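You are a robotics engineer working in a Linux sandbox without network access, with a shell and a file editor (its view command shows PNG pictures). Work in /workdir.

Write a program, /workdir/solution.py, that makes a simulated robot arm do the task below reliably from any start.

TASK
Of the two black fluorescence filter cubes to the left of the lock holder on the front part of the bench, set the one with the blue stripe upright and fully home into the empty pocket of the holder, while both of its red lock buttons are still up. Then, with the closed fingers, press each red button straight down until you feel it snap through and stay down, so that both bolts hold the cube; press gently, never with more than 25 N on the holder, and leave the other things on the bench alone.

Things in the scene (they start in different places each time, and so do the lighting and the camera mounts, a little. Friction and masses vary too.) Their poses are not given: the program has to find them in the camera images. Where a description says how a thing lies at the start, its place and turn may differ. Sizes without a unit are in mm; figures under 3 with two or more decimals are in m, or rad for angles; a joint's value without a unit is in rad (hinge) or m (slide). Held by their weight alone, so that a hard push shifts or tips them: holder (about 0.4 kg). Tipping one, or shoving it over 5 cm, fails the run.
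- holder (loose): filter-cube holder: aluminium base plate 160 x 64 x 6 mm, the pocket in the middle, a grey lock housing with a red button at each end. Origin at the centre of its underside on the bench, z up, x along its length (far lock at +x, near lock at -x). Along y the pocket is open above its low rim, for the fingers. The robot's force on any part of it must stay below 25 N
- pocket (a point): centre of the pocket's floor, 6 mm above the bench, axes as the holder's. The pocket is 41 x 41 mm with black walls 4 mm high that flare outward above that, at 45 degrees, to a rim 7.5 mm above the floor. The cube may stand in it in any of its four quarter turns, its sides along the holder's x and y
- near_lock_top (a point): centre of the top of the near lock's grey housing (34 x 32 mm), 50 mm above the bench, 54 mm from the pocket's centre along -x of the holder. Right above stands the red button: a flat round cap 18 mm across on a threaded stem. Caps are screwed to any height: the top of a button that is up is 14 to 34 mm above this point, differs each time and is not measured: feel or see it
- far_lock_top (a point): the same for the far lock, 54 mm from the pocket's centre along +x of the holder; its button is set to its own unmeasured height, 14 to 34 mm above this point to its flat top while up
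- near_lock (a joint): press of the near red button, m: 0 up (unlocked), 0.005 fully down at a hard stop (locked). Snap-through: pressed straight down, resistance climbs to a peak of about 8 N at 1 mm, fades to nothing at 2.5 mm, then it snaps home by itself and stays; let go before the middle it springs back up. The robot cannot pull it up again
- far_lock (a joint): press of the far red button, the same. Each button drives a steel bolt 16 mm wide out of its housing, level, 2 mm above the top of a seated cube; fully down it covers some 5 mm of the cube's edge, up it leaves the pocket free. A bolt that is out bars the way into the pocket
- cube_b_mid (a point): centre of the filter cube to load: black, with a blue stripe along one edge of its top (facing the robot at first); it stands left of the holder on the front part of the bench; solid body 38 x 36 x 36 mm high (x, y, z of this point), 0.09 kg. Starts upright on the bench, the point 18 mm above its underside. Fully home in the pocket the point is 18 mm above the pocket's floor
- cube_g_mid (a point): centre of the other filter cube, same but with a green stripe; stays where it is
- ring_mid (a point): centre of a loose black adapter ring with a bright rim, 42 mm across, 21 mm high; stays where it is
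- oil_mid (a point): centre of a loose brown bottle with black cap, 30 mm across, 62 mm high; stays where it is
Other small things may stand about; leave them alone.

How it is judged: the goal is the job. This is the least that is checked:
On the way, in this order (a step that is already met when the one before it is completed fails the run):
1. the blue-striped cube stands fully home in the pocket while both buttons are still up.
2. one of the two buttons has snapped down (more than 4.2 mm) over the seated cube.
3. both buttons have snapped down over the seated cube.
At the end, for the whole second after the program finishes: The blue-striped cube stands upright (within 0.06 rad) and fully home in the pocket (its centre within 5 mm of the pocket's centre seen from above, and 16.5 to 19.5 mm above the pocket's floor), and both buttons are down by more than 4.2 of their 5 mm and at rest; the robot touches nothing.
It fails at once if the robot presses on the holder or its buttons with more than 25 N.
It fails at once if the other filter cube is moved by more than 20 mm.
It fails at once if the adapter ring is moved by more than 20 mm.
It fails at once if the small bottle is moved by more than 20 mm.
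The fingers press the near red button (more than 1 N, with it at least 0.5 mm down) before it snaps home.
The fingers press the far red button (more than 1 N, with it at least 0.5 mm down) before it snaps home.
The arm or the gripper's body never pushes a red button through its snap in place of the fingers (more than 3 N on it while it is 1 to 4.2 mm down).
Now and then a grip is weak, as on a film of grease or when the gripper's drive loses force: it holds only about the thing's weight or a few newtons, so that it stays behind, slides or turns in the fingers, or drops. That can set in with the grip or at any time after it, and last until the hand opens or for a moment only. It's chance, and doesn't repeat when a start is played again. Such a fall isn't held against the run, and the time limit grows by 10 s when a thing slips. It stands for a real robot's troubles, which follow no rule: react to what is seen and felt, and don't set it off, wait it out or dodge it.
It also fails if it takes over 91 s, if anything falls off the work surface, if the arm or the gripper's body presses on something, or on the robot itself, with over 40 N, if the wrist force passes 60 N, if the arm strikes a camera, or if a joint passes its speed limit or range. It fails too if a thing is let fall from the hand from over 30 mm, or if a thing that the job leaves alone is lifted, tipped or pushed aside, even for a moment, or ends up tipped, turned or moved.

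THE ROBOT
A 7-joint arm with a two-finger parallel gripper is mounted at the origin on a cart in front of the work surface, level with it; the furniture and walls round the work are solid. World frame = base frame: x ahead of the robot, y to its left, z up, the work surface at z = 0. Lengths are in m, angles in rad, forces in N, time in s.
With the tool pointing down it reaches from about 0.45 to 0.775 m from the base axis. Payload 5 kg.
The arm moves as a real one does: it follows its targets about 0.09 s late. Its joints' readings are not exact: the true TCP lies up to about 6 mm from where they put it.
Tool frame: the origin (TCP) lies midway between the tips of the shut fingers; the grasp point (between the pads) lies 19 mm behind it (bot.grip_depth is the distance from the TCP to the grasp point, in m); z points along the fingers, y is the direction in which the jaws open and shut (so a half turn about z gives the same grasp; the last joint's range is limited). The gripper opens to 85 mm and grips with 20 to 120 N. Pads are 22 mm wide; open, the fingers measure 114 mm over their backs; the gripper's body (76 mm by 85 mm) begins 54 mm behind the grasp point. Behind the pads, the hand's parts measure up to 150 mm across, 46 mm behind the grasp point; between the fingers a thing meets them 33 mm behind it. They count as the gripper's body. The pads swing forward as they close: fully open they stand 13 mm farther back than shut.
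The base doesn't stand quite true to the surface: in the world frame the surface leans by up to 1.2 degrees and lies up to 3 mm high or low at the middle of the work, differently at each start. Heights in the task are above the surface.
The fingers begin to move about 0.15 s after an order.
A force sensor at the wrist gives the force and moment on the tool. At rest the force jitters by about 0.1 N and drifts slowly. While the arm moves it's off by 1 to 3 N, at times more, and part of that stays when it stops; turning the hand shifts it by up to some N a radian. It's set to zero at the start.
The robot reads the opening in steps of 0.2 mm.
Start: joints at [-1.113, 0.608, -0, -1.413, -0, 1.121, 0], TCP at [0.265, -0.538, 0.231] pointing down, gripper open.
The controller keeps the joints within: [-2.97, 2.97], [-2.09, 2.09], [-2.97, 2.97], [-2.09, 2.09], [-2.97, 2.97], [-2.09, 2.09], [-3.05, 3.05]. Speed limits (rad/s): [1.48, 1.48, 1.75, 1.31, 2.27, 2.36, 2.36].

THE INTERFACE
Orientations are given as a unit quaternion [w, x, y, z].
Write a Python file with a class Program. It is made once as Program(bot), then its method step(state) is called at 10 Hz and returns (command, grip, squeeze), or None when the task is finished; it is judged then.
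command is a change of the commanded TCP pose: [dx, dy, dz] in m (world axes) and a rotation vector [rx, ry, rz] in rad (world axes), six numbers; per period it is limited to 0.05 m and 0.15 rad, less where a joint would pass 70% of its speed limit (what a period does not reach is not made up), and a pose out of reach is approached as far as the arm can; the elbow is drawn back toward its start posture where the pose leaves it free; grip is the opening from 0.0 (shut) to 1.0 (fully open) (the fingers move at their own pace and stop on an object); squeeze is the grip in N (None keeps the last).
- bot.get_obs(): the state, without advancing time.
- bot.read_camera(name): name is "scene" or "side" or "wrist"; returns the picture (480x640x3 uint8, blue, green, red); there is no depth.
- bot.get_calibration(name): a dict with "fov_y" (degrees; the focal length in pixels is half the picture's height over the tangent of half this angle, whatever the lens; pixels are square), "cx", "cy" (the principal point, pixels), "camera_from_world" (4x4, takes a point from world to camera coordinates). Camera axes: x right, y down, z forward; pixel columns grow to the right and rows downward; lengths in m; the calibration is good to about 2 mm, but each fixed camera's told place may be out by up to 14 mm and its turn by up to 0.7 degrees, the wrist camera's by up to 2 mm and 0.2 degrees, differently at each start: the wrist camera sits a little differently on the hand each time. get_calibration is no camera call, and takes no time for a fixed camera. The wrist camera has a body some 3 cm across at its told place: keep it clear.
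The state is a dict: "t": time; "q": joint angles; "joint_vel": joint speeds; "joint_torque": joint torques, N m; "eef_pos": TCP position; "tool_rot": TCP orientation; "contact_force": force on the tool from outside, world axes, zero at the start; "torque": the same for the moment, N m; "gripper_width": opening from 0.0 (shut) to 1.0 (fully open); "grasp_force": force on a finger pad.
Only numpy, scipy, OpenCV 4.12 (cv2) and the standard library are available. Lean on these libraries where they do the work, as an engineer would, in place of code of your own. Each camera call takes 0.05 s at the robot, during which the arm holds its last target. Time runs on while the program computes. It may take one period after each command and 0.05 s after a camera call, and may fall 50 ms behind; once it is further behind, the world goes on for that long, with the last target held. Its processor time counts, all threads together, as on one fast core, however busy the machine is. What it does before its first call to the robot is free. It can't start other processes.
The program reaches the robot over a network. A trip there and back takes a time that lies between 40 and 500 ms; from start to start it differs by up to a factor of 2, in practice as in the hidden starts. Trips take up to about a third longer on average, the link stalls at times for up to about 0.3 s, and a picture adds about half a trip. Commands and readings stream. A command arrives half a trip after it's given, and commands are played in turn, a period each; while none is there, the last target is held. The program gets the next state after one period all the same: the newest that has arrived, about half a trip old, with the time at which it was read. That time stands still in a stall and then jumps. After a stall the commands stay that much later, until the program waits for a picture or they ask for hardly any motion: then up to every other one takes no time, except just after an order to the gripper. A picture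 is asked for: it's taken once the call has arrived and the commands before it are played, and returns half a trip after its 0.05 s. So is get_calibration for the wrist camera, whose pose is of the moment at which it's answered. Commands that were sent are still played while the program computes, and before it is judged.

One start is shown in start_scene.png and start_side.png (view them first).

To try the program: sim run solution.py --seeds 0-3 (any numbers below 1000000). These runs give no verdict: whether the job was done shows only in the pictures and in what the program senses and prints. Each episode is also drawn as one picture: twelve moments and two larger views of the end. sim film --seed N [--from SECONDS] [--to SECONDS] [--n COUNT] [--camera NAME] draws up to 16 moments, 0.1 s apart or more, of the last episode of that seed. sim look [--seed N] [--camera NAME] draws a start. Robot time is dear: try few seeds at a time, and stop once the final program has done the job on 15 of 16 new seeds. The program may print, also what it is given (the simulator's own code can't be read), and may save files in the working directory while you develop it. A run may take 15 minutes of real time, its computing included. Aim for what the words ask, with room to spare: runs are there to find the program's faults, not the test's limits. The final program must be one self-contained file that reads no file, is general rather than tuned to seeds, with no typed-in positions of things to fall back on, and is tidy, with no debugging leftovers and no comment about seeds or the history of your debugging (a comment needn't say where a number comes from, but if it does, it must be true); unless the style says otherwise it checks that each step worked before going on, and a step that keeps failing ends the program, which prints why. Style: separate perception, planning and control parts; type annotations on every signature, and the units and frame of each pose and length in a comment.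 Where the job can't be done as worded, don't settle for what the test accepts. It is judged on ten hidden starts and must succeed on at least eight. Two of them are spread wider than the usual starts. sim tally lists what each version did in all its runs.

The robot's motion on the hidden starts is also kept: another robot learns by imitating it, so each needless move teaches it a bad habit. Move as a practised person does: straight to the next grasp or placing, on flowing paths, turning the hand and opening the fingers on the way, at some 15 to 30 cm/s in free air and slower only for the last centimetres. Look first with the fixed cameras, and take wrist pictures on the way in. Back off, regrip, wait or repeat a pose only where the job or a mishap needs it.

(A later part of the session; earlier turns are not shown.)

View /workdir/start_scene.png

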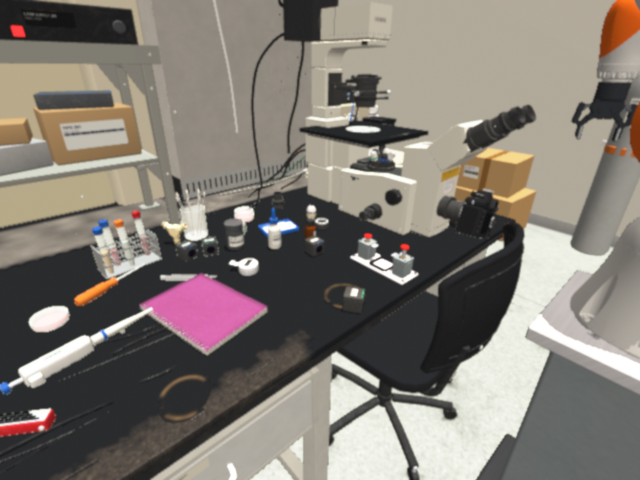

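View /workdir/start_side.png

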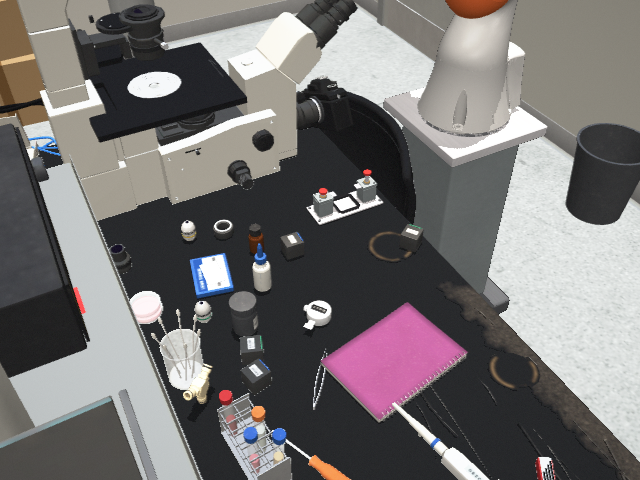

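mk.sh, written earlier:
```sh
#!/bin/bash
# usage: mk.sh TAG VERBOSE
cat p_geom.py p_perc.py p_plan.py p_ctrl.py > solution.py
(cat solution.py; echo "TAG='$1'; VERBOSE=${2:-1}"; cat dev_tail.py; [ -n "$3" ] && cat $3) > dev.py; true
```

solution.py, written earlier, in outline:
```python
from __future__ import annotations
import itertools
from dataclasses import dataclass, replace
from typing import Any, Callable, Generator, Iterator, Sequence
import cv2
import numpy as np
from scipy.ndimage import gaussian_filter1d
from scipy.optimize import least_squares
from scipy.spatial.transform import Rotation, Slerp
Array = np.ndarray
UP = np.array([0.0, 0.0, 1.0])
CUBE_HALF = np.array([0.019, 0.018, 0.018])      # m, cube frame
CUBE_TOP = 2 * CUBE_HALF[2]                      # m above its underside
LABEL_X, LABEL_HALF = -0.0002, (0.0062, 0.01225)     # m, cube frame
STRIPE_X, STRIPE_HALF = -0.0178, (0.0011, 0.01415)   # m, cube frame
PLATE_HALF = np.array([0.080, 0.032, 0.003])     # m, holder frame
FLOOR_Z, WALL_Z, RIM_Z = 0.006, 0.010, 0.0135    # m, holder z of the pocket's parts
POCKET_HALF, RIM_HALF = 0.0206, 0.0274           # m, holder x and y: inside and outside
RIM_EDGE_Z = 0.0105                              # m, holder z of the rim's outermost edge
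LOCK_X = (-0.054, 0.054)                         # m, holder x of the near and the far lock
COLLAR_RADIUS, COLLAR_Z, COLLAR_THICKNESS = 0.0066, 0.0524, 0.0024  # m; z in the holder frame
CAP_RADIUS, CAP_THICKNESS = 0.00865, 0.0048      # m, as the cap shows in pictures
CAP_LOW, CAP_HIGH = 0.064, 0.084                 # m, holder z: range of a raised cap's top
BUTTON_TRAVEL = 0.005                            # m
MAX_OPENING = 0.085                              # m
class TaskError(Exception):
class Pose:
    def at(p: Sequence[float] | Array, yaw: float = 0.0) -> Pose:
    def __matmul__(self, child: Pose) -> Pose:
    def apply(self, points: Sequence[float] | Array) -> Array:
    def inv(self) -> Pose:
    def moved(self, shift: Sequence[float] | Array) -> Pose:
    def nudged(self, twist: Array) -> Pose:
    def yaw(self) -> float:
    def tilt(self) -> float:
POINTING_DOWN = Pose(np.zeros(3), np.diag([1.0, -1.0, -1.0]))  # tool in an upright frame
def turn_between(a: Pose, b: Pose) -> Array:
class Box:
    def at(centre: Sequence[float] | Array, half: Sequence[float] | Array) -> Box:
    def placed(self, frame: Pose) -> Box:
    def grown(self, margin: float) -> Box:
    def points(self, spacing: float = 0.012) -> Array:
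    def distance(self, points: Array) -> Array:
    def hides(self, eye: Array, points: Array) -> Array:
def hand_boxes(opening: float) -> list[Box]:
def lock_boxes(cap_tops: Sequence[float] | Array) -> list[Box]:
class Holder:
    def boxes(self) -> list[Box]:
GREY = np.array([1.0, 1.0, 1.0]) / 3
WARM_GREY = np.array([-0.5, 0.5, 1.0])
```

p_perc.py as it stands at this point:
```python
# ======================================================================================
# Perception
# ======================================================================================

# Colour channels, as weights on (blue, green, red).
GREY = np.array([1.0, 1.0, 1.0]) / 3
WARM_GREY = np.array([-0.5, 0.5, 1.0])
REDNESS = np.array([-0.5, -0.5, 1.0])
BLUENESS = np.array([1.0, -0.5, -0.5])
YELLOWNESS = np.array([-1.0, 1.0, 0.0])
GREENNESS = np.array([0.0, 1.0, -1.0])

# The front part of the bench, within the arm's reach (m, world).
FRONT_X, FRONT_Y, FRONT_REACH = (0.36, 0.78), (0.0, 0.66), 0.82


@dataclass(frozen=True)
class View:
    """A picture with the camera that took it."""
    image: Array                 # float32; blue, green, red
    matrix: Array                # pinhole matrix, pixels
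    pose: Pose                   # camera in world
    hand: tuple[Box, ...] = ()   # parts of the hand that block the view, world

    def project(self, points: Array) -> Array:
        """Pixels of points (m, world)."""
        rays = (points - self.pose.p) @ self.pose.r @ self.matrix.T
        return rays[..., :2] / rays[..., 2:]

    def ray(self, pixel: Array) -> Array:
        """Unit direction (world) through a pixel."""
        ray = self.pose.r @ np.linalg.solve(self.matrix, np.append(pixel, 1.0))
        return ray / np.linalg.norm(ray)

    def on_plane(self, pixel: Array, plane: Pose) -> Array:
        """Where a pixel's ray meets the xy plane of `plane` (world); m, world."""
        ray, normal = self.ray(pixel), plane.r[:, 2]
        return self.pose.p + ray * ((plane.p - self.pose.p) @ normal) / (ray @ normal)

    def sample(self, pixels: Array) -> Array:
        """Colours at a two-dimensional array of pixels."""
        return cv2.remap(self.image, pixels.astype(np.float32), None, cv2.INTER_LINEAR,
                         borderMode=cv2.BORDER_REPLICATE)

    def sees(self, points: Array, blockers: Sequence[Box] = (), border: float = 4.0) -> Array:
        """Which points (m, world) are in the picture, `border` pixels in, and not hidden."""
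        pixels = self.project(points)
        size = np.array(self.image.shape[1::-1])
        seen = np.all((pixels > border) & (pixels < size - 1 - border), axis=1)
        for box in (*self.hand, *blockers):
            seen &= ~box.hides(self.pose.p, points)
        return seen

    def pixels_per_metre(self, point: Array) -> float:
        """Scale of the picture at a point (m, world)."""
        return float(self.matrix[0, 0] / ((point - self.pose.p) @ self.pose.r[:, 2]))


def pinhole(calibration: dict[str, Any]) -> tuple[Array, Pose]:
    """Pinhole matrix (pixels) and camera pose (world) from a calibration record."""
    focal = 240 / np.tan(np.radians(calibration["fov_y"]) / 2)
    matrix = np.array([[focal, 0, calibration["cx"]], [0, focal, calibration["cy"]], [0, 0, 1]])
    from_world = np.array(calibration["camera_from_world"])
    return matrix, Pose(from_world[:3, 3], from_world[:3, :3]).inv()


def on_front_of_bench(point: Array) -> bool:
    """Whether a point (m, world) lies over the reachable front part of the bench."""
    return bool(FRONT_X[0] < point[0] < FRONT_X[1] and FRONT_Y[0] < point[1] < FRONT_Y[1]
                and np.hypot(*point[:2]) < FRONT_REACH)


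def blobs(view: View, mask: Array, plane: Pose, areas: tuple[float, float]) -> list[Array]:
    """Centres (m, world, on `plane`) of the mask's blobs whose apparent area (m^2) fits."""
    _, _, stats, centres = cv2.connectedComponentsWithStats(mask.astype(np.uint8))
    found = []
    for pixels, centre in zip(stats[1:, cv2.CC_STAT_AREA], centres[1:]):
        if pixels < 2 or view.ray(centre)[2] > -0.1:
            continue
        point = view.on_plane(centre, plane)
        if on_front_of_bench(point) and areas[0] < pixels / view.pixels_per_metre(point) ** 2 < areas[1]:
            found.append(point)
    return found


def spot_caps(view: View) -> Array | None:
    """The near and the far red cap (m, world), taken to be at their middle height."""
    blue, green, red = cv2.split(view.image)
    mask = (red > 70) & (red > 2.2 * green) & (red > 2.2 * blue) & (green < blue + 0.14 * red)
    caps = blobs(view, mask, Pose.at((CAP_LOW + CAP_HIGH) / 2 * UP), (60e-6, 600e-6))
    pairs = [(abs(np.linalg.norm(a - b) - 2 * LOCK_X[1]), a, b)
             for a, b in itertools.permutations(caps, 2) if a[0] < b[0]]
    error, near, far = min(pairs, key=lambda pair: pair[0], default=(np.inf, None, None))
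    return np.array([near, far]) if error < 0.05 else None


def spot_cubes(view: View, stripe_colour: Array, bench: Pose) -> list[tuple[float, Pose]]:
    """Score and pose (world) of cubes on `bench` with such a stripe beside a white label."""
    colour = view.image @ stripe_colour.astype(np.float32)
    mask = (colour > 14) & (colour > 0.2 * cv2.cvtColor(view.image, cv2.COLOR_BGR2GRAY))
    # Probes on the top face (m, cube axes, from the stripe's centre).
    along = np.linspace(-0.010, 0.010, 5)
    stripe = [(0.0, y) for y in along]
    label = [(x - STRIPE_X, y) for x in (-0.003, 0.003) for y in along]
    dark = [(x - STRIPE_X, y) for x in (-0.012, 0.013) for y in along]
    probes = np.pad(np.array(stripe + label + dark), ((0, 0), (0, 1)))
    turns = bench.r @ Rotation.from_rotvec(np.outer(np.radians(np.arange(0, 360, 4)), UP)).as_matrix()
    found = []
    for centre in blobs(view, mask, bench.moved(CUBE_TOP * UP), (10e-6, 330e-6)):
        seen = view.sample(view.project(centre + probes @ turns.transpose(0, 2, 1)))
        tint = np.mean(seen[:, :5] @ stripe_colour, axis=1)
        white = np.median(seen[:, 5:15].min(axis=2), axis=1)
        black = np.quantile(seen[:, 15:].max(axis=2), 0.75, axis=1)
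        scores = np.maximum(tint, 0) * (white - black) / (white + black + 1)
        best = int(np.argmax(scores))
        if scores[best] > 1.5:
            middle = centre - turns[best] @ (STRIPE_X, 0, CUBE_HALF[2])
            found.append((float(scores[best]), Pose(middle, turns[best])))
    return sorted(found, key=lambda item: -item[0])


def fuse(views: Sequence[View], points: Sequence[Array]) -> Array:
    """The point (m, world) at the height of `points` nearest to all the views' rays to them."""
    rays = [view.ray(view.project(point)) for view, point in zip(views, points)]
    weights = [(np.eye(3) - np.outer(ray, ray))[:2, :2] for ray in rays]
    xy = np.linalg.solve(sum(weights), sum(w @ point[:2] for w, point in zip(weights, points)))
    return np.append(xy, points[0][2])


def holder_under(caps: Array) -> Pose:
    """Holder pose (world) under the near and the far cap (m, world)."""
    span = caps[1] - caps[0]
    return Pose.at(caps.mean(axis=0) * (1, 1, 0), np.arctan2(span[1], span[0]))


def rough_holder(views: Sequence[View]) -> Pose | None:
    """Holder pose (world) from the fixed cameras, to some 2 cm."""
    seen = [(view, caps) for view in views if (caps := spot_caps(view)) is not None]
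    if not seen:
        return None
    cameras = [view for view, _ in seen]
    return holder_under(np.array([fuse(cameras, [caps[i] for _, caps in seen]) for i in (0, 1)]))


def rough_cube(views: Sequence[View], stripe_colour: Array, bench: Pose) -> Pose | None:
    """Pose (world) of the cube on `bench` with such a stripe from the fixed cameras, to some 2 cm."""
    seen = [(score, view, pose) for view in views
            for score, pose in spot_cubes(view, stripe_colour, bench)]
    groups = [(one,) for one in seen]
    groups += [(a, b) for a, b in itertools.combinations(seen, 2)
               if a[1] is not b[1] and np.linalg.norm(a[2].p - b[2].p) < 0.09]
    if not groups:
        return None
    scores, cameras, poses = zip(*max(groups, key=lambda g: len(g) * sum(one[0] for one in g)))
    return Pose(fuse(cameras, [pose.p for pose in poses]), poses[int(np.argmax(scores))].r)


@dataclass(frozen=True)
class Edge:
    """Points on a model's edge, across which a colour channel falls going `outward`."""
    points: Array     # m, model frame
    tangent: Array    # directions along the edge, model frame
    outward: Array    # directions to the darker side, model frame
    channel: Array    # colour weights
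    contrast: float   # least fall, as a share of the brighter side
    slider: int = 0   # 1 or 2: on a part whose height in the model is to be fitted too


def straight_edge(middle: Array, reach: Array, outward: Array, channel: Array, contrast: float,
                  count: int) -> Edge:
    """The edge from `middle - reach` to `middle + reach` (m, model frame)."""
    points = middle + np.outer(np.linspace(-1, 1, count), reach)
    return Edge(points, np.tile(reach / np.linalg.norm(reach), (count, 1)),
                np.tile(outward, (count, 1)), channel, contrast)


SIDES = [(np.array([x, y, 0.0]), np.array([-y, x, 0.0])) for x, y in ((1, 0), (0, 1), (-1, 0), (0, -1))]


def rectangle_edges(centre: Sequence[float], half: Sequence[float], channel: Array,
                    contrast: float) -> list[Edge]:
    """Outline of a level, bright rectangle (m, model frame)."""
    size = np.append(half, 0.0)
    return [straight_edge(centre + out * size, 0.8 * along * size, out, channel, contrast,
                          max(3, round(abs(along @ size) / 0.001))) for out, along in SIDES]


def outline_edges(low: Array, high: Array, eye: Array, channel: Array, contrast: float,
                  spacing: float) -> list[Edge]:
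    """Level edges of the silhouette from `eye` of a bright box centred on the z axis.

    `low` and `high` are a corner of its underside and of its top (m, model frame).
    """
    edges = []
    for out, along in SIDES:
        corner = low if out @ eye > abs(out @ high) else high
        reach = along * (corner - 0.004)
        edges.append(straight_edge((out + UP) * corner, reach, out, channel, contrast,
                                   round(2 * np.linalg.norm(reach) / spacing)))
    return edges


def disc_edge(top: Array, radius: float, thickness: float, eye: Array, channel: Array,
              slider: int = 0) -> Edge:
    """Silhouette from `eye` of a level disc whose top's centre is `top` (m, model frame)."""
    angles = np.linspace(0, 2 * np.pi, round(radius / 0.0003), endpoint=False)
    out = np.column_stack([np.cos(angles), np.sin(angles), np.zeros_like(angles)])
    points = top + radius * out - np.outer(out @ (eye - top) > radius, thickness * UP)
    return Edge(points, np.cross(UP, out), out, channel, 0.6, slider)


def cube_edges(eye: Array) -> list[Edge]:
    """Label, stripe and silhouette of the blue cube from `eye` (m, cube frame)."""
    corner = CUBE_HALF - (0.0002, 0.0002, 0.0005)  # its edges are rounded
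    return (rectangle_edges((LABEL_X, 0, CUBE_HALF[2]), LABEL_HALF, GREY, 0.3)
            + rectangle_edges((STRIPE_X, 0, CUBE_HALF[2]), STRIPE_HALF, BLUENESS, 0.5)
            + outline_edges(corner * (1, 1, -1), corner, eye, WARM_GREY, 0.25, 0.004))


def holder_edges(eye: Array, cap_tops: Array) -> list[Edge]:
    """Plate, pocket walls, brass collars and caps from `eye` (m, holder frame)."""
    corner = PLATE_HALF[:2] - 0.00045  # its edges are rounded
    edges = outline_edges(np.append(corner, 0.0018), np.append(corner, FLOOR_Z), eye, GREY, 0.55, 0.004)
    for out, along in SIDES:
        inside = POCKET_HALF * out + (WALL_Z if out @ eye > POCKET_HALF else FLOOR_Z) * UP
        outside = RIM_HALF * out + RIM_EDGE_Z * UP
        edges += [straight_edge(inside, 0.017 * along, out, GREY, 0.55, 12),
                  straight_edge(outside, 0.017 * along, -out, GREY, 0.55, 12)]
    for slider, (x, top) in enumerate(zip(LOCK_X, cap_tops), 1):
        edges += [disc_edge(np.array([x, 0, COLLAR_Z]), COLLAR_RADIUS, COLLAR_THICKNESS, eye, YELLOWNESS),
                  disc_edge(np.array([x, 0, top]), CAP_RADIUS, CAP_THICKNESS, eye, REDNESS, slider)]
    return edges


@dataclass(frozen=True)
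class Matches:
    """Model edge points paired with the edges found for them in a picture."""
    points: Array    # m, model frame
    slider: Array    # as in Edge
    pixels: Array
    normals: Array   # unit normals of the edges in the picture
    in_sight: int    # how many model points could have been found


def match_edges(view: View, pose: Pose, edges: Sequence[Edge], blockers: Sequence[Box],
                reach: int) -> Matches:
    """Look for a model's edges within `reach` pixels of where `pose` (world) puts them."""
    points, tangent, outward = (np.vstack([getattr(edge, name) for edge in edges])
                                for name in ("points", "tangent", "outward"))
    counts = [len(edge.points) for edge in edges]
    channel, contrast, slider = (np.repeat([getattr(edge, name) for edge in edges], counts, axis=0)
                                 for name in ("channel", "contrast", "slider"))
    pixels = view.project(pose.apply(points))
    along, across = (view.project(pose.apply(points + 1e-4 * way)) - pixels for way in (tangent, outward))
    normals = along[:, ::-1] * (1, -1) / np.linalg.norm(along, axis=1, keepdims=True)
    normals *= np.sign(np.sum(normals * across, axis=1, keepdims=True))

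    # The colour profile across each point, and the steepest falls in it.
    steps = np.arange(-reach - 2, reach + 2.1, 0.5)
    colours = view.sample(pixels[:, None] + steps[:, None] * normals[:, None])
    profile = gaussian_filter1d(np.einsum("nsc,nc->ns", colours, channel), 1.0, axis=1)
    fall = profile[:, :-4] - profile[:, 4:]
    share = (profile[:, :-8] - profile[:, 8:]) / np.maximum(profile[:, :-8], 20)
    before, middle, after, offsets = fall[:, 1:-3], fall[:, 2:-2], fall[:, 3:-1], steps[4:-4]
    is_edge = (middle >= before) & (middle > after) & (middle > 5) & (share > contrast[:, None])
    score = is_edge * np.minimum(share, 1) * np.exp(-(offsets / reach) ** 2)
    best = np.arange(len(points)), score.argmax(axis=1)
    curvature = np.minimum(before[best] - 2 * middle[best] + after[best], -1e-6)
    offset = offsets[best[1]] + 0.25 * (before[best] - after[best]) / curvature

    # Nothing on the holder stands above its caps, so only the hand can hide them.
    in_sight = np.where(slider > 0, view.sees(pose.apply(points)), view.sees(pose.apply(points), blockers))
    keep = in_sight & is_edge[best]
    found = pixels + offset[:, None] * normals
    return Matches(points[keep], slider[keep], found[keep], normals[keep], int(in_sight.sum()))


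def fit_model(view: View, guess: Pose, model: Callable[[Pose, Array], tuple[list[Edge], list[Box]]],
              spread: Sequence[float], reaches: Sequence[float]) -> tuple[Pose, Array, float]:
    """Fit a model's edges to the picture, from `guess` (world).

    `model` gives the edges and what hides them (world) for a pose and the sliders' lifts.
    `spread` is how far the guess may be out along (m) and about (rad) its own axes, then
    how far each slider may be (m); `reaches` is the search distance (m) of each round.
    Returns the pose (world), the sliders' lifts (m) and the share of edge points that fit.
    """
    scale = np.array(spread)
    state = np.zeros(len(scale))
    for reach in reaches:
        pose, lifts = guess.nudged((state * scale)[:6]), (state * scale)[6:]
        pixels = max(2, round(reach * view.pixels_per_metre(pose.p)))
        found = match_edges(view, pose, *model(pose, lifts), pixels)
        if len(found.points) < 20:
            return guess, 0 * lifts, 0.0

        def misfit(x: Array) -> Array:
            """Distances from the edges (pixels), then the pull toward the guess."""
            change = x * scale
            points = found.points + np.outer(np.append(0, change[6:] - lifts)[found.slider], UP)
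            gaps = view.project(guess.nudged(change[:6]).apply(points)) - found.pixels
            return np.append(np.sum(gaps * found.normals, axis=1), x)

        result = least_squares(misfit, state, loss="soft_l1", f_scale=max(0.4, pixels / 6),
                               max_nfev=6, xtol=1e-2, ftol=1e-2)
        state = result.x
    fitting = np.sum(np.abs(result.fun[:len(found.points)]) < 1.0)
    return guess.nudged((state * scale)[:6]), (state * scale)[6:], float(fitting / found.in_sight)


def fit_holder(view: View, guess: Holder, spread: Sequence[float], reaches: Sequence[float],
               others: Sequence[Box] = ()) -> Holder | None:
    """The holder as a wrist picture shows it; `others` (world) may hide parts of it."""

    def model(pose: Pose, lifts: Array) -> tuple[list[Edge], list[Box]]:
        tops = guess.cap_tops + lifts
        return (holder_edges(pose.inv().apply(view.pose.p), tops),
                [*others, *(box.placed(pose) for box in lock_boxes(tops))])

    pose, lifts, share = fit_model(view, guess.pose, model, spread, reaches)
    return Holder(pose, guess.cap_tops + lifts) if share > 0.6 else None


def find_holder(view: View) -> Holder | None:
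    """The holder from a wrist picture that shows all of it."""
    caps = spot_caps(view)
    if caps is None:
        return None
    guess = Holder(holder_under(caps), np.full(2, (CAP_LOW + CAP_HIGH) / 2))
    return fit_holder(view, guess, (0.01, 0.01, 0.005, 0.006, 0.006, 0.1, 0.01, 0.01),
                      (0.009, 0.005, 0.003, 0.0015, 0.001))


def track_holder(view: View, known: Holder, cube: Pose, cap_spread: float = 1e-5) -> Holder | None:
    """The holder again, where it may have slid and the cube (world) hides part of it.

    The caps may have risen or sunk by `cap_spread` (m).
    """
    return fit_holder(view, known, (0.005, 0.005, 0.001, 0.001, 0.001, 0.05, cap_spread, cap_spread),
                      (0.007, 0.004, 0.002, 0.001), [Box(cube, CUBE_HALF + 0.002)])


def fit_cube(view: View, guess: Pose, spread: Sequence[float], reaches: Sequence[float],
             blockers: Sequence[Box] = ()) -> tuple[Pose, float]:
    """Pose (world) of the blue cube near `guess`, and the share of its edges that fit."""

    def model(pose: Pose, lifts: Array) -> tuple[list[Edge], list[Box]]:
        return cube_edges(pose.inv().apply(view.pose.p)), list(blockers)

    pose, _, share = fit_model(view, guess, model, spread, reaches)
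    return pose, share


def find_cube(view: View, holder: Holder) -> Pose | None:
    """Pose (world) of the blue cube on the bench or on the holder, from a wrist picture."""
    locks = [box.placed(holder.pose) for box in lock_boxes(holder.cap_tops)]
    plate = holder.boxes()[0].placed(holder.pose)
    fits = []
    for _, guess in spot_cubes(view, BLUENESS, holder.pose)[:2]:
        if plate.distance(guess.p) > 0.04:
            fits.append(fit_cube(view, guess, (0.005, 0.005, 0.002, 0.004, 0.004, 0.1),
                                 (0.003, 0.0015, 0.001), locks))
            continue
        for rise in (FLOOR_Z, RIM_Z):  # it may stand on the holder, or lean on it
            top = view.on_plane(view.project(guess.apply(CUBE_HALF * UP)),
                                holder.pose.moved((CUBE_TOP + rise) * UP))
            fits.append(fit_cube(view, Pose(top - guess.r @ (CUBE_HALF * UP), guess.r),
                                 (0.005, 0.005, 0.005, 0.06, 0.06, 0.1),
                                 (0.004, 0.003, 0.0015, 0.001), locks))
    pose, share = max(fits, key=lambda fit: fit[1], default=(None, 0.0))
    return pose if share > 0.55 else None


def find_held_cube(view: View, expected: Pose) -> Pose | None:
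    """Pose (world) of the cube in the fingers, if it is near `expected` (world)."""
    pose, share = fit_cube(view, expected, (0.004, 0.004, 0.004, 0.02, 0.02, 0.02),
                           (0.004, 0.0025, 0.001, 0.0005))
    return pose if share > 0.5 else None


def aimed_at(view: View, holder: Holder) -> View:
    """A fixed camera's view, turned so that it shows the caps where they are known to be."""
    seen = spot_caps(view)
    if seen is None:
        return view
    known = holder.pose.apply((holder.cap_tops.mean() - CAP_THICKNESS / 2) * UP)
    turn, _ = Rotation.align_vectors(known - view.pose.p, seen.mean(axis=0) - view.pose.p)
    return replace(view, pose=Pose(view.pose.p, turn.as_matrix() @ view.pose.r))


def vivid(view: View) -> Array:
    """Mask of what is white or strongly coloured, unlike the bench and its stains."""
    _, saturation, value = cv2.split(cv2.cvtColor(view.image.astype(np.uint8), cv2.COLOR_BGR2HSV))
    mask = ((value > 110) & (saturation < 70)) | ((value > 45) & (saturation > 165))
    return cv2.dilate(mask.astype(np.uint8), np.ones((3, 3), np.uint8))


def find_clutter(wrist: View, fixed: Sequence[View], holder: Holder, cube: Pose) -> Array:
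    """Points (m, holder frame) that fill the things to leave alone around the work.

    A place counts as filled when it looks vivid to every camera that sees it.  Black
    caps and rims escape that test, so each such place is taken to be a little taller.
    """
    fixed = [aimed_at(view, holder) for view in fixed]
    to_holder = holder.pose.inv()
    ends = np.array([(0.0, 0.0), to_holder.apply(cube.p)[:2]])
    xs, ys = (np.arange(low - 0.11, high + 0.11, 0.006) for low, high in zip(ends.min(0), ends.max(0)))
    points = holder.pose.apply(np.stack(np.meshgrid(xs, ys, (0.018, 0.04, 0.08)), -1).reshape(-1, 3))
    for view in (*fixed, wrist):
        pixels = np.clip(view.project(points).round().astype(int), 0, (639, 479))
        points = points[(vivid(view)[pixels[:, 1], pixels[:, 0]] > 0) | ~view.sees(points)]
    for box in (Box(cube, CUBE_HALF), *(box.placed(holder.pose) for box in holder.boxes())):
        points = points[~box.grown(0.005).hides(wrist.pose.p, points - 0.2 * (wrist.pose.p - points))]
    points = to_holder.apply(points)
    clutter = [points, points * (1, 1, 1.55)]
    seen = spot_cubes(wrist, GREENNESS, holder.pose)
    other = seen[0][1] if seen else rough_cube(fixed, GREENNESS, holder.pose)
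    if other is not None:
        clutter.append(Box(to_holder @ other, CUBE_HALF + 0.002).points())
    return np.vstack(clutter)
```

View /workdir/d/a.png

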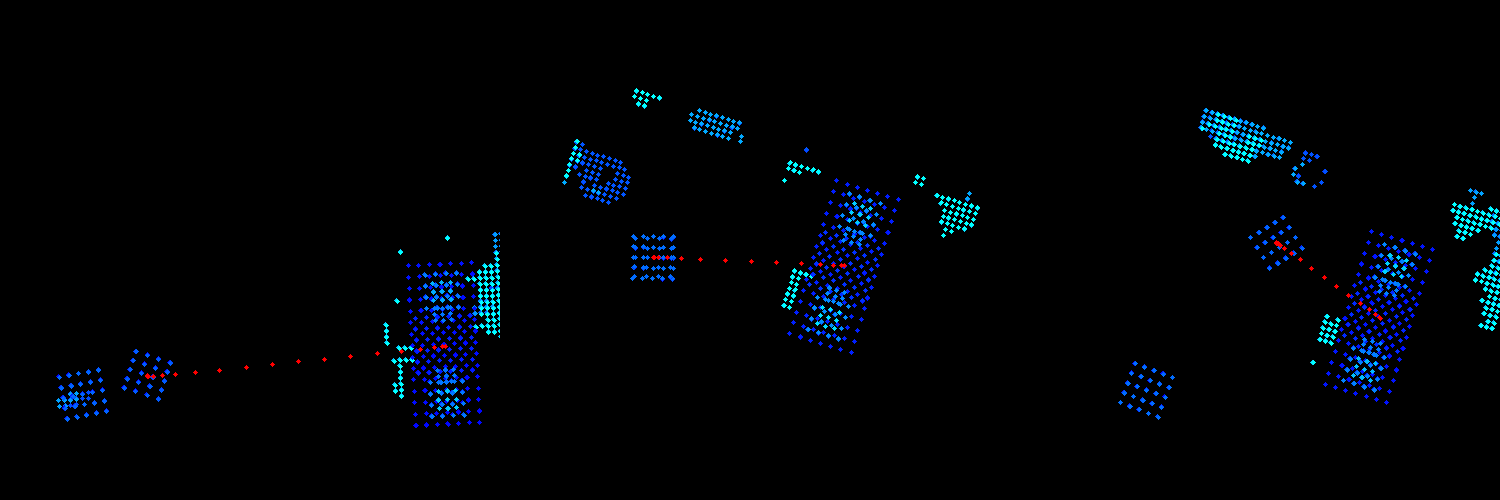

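```bash
cd /workdir; python3 - <<'E'
s=open('p_perc.py').read()
a=s.index('def find_clutter')
s=s[:a]+'''def find_clutter(wrist: View, fixed: Sequence[View], holder: Holder, cube: Pose) -> Array:
    """Points (m, holder frame) that fill the things to leave alone around the work.

    A place counts as filled when it and all below it look vivid to both fixed cameras.
    Black caps and rims escape that test, so such things are taken to be half as tall again.
    """
    fixed = [aimed_at(view, holder) for view in fixed]
    to_holder = holder.pose.inv()
    ends = np.array([(0.0, 0.0), to_holder.apply(cube.p)[:2]])
    xs, ys = (np.arange(low - 0.11, high + 0.11, 0.006) for low, high in zip(ends.min(0), ends.max(0)))
    grid = np.stack(np.meshgrid(xs, ys, (0.018, 0.03, 0.042, 0.06, 0.08)), axis=-1)
    places = holder.pose.apply(grid.reshape(-1, 3))
    filled = np.ones(len(places), bool)
    for view in fixed:
        pixels = np.clip(view.project(places).round().astype(int), 0, (639, 479))
        filled &= vivid(view)[pixels[:, 1], pixels[:, 0]] > 0

    def in_line(view: View, boxes: Sequence[Box]) -> Array:
        """Which filled places the view shows against one of the boxes (world)."""
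        beyond = 2 * places[filled] - view.pose.p
        return np.any([box.grown(0.007).hides(view.pose.p, beyond) for box in boxes], axis=0)

    parts = [box.placed(holder.pose) for box in holder.boxes()]
    filled[filled] = ~(np.all([in_line(view, parts) for view in fixed], axis=0)
                       | np.any([in_line(view, [Box(cube, CUBE_HALF)]) for view in fixed], axis=0))
    points = grid[np.logical_and.accumulate(filled.reshape(grid.shape[:3]), axis=2)]
    clutter = [points, points * (1, 1, 1.5)]
    seen = spot_cubes(wrist, GREENNESS, holder.pose)
    other = seen[0][1] if seen else rough_cube(fixed, GREENNESS, holder.pose)
    if other is not None:
        clutter.append(Box(to_holder @ other, CUBE_HALF + 0.002).points())
    return np.vstack(clutter)


'''
open('p_perc.py','w').write(s)
E
./mk.sh a; python3 t6.py
```

View /workdir/d/a.png

```text
[ 0.506   0.106  -0.0006] [-0.0223 -0.0115] [0.0832 0.0692] [0.4748 0.4029 0.0188] 825 0.1033775806427002 0.04427170753479004 0.05618596076965332
    (array([0.5064, 0.1067, 0.0001]), array([0.0824, 0.0688]))
    (array([ 0.5065,  0.1064, -0.0004]), array([0.0825, 0.0688]))
[-0.0159  0.2982  0.0126] -0.36504007630600427 [array([-0.0159,  0.2982,  0.039 ]), array([-0.0079,  0.1761,  0.039 ]), array([-0.   ,  0.054,  0.039]), array([-0.   ,  0.054,  0.039])] [0.4904 0.2145 0.235 ] 0.0 0.010521411895751953 0.013489246368408203 0.0066051483154296875
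16
[0.5832 0.206  0.0063] [ 0.0073 -0.0025] [0.0817 0.0765] [0.5922 0.3969 0.0243] 597 0.07015633583068848 0.03123950958251953 0.03699064254760742
    (array([0.5835, 0.2063, 0.0064]), array([0.0818, 0.0753]))
    (array([0.5836, 0.2062, 0.0059]), array([0.0819, 0.0764]))
[-0.0474  0.1852  0.0136] 0.2834388289347763 [array([-0.0474,  0.1852,  0.064 ]), array([-0.0237,  0.1196,  0.064 ]), array([-0.   ,  0.054,  0.064]), array([-0.   ,  0.054,  0.039])] [0.5977 0.3115 0.235 ] -0.30000000000000004 0.008304357528686523 0.03827214241027832 0.008154869079589844
15
[0.533  0.1711 0.0026] [-0.0106 -0.0165] [0.0734 0.0807] [0.6073 0.2737 0.0224] 527 0.0706779956817627 0.03159952163696289 0.02613663673400879
    (array([0.533 , 0.1713, 0.0021]), array([0.0734, 0.0808]))
    (array([0.5332, 0.1706, 0.0015]), array([0.0734, 0.081 ]))
[0.0416 0.12   0.0134] 0.8480386717509334 [array([0.0416, 0.12  , 0.039 ]), array([0.0208, 0.087 , 0.039 ]), array([0.   , 0.054, 0.039]), array([0.   , 0.054, 0.039])] [0.5402 0.2524 0.235 ] -0.30000000000000004 0.007261753082275391 0.015352725982666016 0.008242130279541016
14
```

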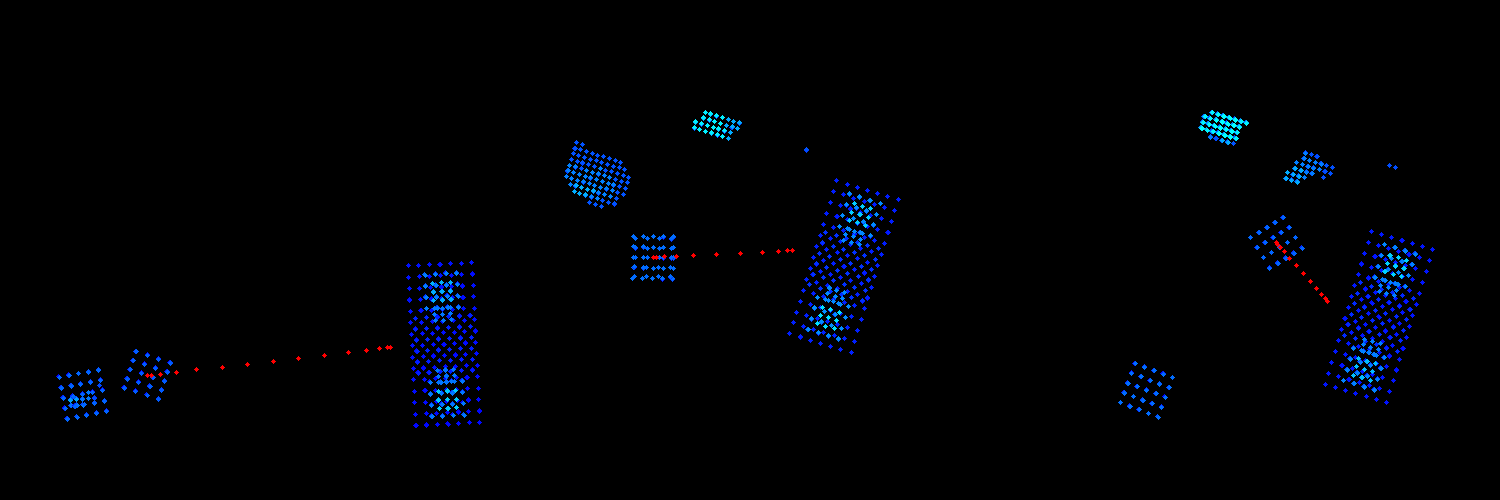

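```bash
cd /workdir; python3 - <<'E'
s=open('p_perc.py').read()
s=s.replace('GREENNESS = np.array([0.0, 1.0, -1.0])','GREENNESS = np.array([-0.5, 1.0, -0.5])')
a=s.index('    _, saturation, value');b=s.index('    return cv2.dilate(mask')
s=s[:a]+'''    blue, green, red = cv2.split(view.image)
    white = np.minimum(blue, red) > 100
    mask = white | (red - green > np.maximum(0.3 * red, 15)) | (blue - red > np.maximum(0.5 * blue, 30))
'''+s[b:]
s=s.replace('white or strongly coloured','white, red-brown or blue')
open('p_perc.py','w').write(s)
E
./mk.sh a; python3 t6.py >/dev/null; cat > t7.py <<'E'
from solution import *
import pickle,glob
rows=[]
for f in sorted(glob.glob('d/p0_*')):
    d=pickle.load(open(f,'rb'));r=[]
    for n,(x,y) in(('side',(200,160)),('scene',(230,180))):
        v=View(d[n][0].astype(np.float32),*pinhole(d[n][1]));im=d[n][0].copy();im[...,1][vivid(v)>0]=255;r.append(cv2.resize(im[y:y+150,x:x+240],None,fx=2,fy=2))
        print([round(s,1) for s,_ in spot_cubes(v,GREENNESS,Pose.at((0,0,0)))],end=' ')
    rows.append(np.hstack(r));print()
a=np.vstack([np.hstack(rows[i:i+2]) for i in(0,2,4)]);b=cv2.imread('d/a.png');cv2.imwrite('d/a.png',np.vstack([a,np.pad(b,((0,0),(0,420),(0,0)))]))
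E
python3 t7.py
```

View /workdir/d/a.png

```text
[17.3] [11.6] 
[20.3] [9.3] 
[18.9] [8.4] 
[19.6] [16.0] 
[18.6] [15.6] 
[21.1] [6.8]
```

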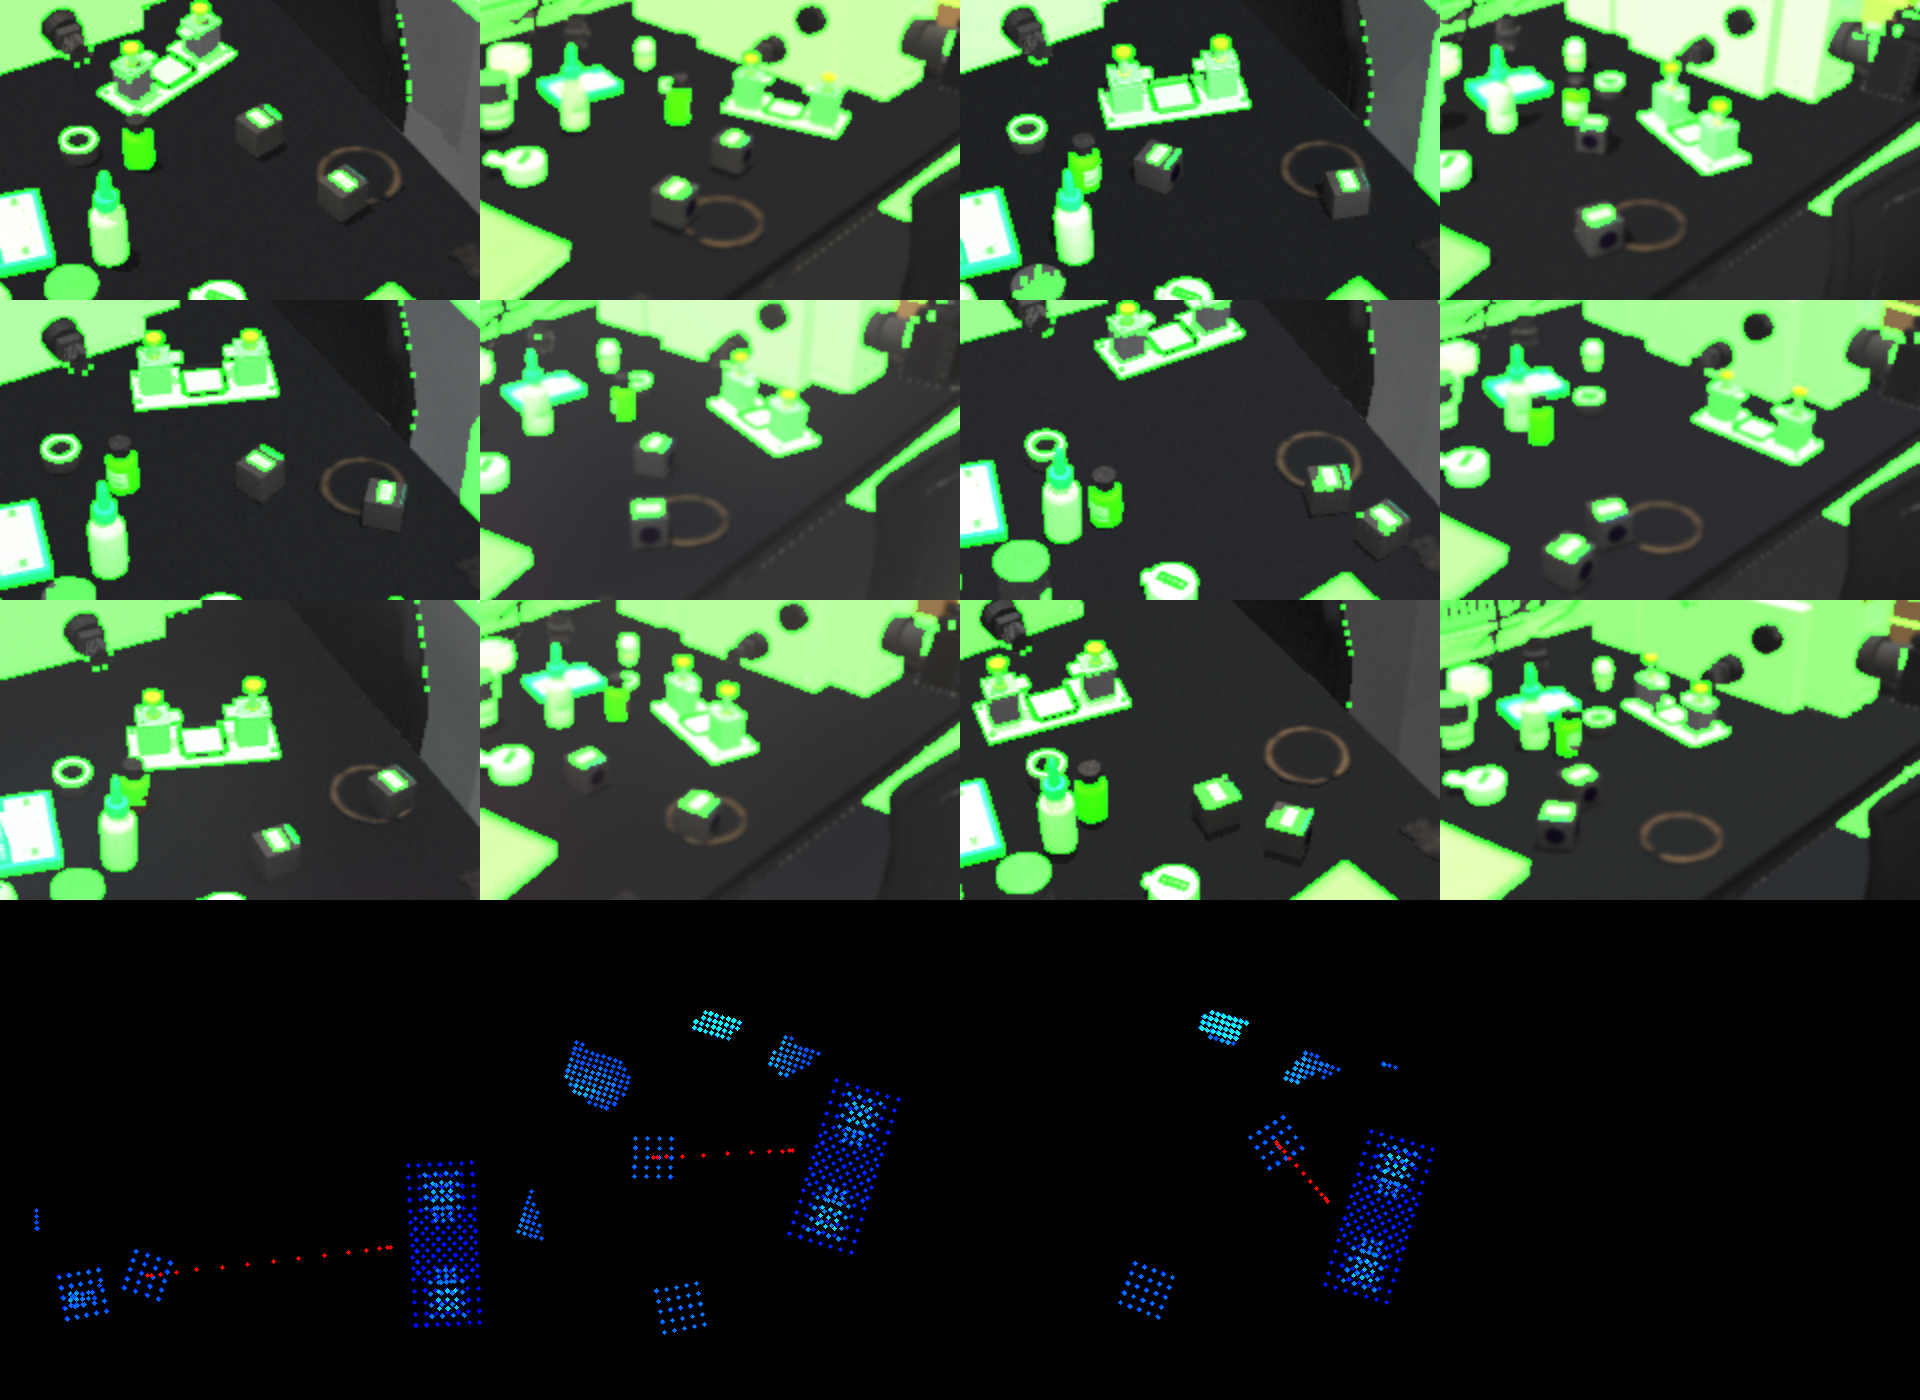

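```bash
cd /workdir; sed -i 's/(0.018, 0.03, 0.042, 0.06, 0.08)/(0.02, 0.03, 0.042, 0.06, 0.08)/' p_perc.py; ./mk.sh a; sim run dev.py --seeds 2-3
```

```text
seed 2: ran (51.93 s, 0.28 s of it while the program computed)
  peaks (forces smoothed over 0.04 s; joint_speed as a share of its limit): {'wrist_N': 49.65, 'joint_speed': 0.46}
  printed:
    the cube slipped in the fingers: looking for the cube again
    the cube slipped in the fingers: looking for the cube again
    the cube slipped in the fingers: looking for the cube again
    the cube slipped in the fingers: looking for the cube again
    Stopped: the cube is not in the pocket after 4 tries
    d/r_a_1481.pkl
    0.0 plan_survey [538.2 227.2 235. ] yaw -0.300 tilt 3.142 H [541.8 186.4   0. ] yaw -0.332 tilt 0.000 C [0.6145 0.288  0.018 ]
    4.6 look err [-0.02  0.02 -0.  ]
    4.6 fit_model [532.8 171.3   2.3] yaw -0.294 tilt 0.017 lifts [-0.3  7.1] share 0.98 moved [0.3 2.2 2.3] yaw 0.021 tilt 0.017
    4.6 fit_model [607.  274.   20.9] yaw -1.016 tilt 0.017 lifts [] share 0.93 moved [-0.3 -0.4 -1.6] yaw -0.024 tilt 0.000
    4.6 is_seated False [ 41.4 120.1  16.4] yaw -0.723 tilt 0.000
    4.6 plan_grasp [ 41.4 120.1  12.4] yaw -0.723 tilt 3.141 room 0.023
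    6.6 plan_carry [(41, 120, 39), (21, 87, 39), (0, 54, 39), (0, 54, 39)]
    8.4 look err [-0.04 -0.01 -0.03]
    8.4 fit_model [548.  222.3  46.1] yaw -0.294 tilt 0.017 lifts [] share 0.00 moved [0. 0. 0.] yaw 0.000 tilt 0.000
    14.7 feel True depth 26.62 F 18.5 unl -1.3 dt 6.2
    15.1 plan_survey [530.4 200.  260. ] yaw -0.300 tilt 3.142 H [532.8 171.3   2.3] yaw -0.294 tilt 0.017 C [0.5481 0.2224 0.0196]
    16.6 look err [0.01 0.01 0.01]
    16.6 fit_model [532.3 171.1   2.7] yaw -0.293 tilt 0.015 lifts [-0.1  7.1] share 0.98 moved [0.4 1.8 2.7] yaw 0.013 tilt 0.015
    16.6 fit_model [545.9 221.7  20.7] yaw -0.293 tilt 0.020 lifts [] share 0.91 moved [-1.5 -0.1 -6.8] yaw 0.000 tilt 0.009
    16.6 fit_model [545.9 221.7  20.7] yaw -0.293 tilt 0.020 lifts [] share 0.91 moved [ -3.   -0.1 -14.3] yaw 0.000 tilt 0.009
    16.6 is_seated False [-1.6 52.6 17.2] yaw 0.000 tilt 0.009
    16.6 plan_grasp [-1.6 52.7 13.2] yaw -1.570 tilt 3.133 room 0.008
    19.1 plan_carry [(-2, 53, 39), (0, 53, 39)]
    21.6 look err [-0.04 -0.   -0.03]
    21.6 fit_model [547.1 220.9  46.4] yaw 1.278 tilt 0.015 lifts [] share 0.00 moved [0. 0. 0.] yaw -0.000 tilt 0.000
    27.6 feel True depth 25.58 F 12.8 unl -0.9 dt 6.0
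    28.0 plan_survey [529.8 200.  260. ] yaw -0.300 tilt 3.142 H [532.3 171.1   2.7] yaw -0.293 tilt 0.015 C [0.5473 0.221  0.0209]
    29.5 look err [ 0.01 -0.    0.01]
    29.5 fit_model [532.3 171.    2.7] yaw -0.292 tilt 0.015 lifts [-0.1  7.1] share 0.95 moved [0.4 1.8 2.7] yaw 0.014 tilt 0.015
    29.5 fit_model [541.1 221.3  17.8] yaw 1.273 tilt 0.065 lifts [] share 0.91 moved [-0.6  4.3 -9.6] yaw 0.029 tilt 0.068
    29.5 fit_model [541.1 221.3  17.8] yaw 1.273 tilt 0.065 lifts [] share 0.91 moved [ -0.7   5.8 -17.1] yaw 0.029 tilt 0.069
    29.5 is_seated False [-6.  50.9 14.4] yaw 1.565 tilt 0.068
    29.5 plan_grasp [-6.2 50.9 10.4] yaw 1.565 tilt 3.073 room 0.006
    32.0 plan_carry [(-6, 51, 39), (0, 51, 39)]
    34.4 look err [-0.02 -0.05 -0.03]
    34.4 fit_model [546.6 219.1  46.4] yaw -0.292 tilt 0.015 lifts [] share 0.00 moved [0. 0. 0.] yaw 0.000 tilt 0.000
    40.0 feel True depth 23.57 F 9.7 unl -1.2 dt 5.5
    40.4 plan_survey [539.5 215.1 285. ] yaw -0.300 tilt 3.142 H [532.3 171.    2.7] yaw -0.292 tilt 0.015 C [0.5467 0.2192 0.0229]
    42.0 look err [ 0.01 -0.01  0.01]
    42.0 fit_model [532.1 171.1   2.9] yaw -0.293 tilt 0.016 lifts [-0.1  7. ] share 0.91 moved [0.5 2.1 2.9] yaw 0.017 tilt 0.016
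    42.0 fit_model [545.8 218.3  23.7] yaw -0.291 tilt 0.152 lifts [] share 0.91 moved [-0.8 -2.9 -3.9] yaw 0.002 tilt 0.167
    42.0 fit_model [545.8 218.4  23.6] yaw -0.291 tilt 0.145 lifts [] share 0.91 moved [ -2.3  -3.2 -11.5] yaw 0.002 tilt 0.161
    42.0 is_seated False [-0.5 49.4 20.1] yaw 0.002 tilt 0.167
    42.0 plan_grasp [-0.5 48.7 16.1] yaw 0.002 tilt 2.974 room 0.008
    44.0 plan_carry [(0, 49, 39), (0, 49, 39)]
    45.1 look err [-0.03 -0.06 -0.03]
    45.1 fit_model [545.8 217.2  46.6] yaw -0.293 tilt 0.016 lifts [] share 0.00 moved [0. 0. 0.] yaw 0.000 tilt 0.000
    50.1 feel True depth 20.46 F 12.6 unl -1.1 dt 4.9
    50.5 plan_survey [539.  214.2 285. ] yaw -0.300 tilt 3.142 H [532.1 171.1   2.9] yaw -0.293 tilt 0.016 C [0.5459 0.2172 0.0262]
seed 3: stopped at 14.52 s: the force at the wrist passed 60 N (14.52 s, 0.07 s of it while the program computed)
  peaks (forces smoothed over 0.04 s; joint_speed as a share of its limit): {'wrist_N': 60.81, 'joint_speed': 0.35}
seed 2 drawn, picture: /workdir/pics/film_11_2.png
seed 3 drawn, picture: /workdir/pics/film_11_3.png
2 run
```

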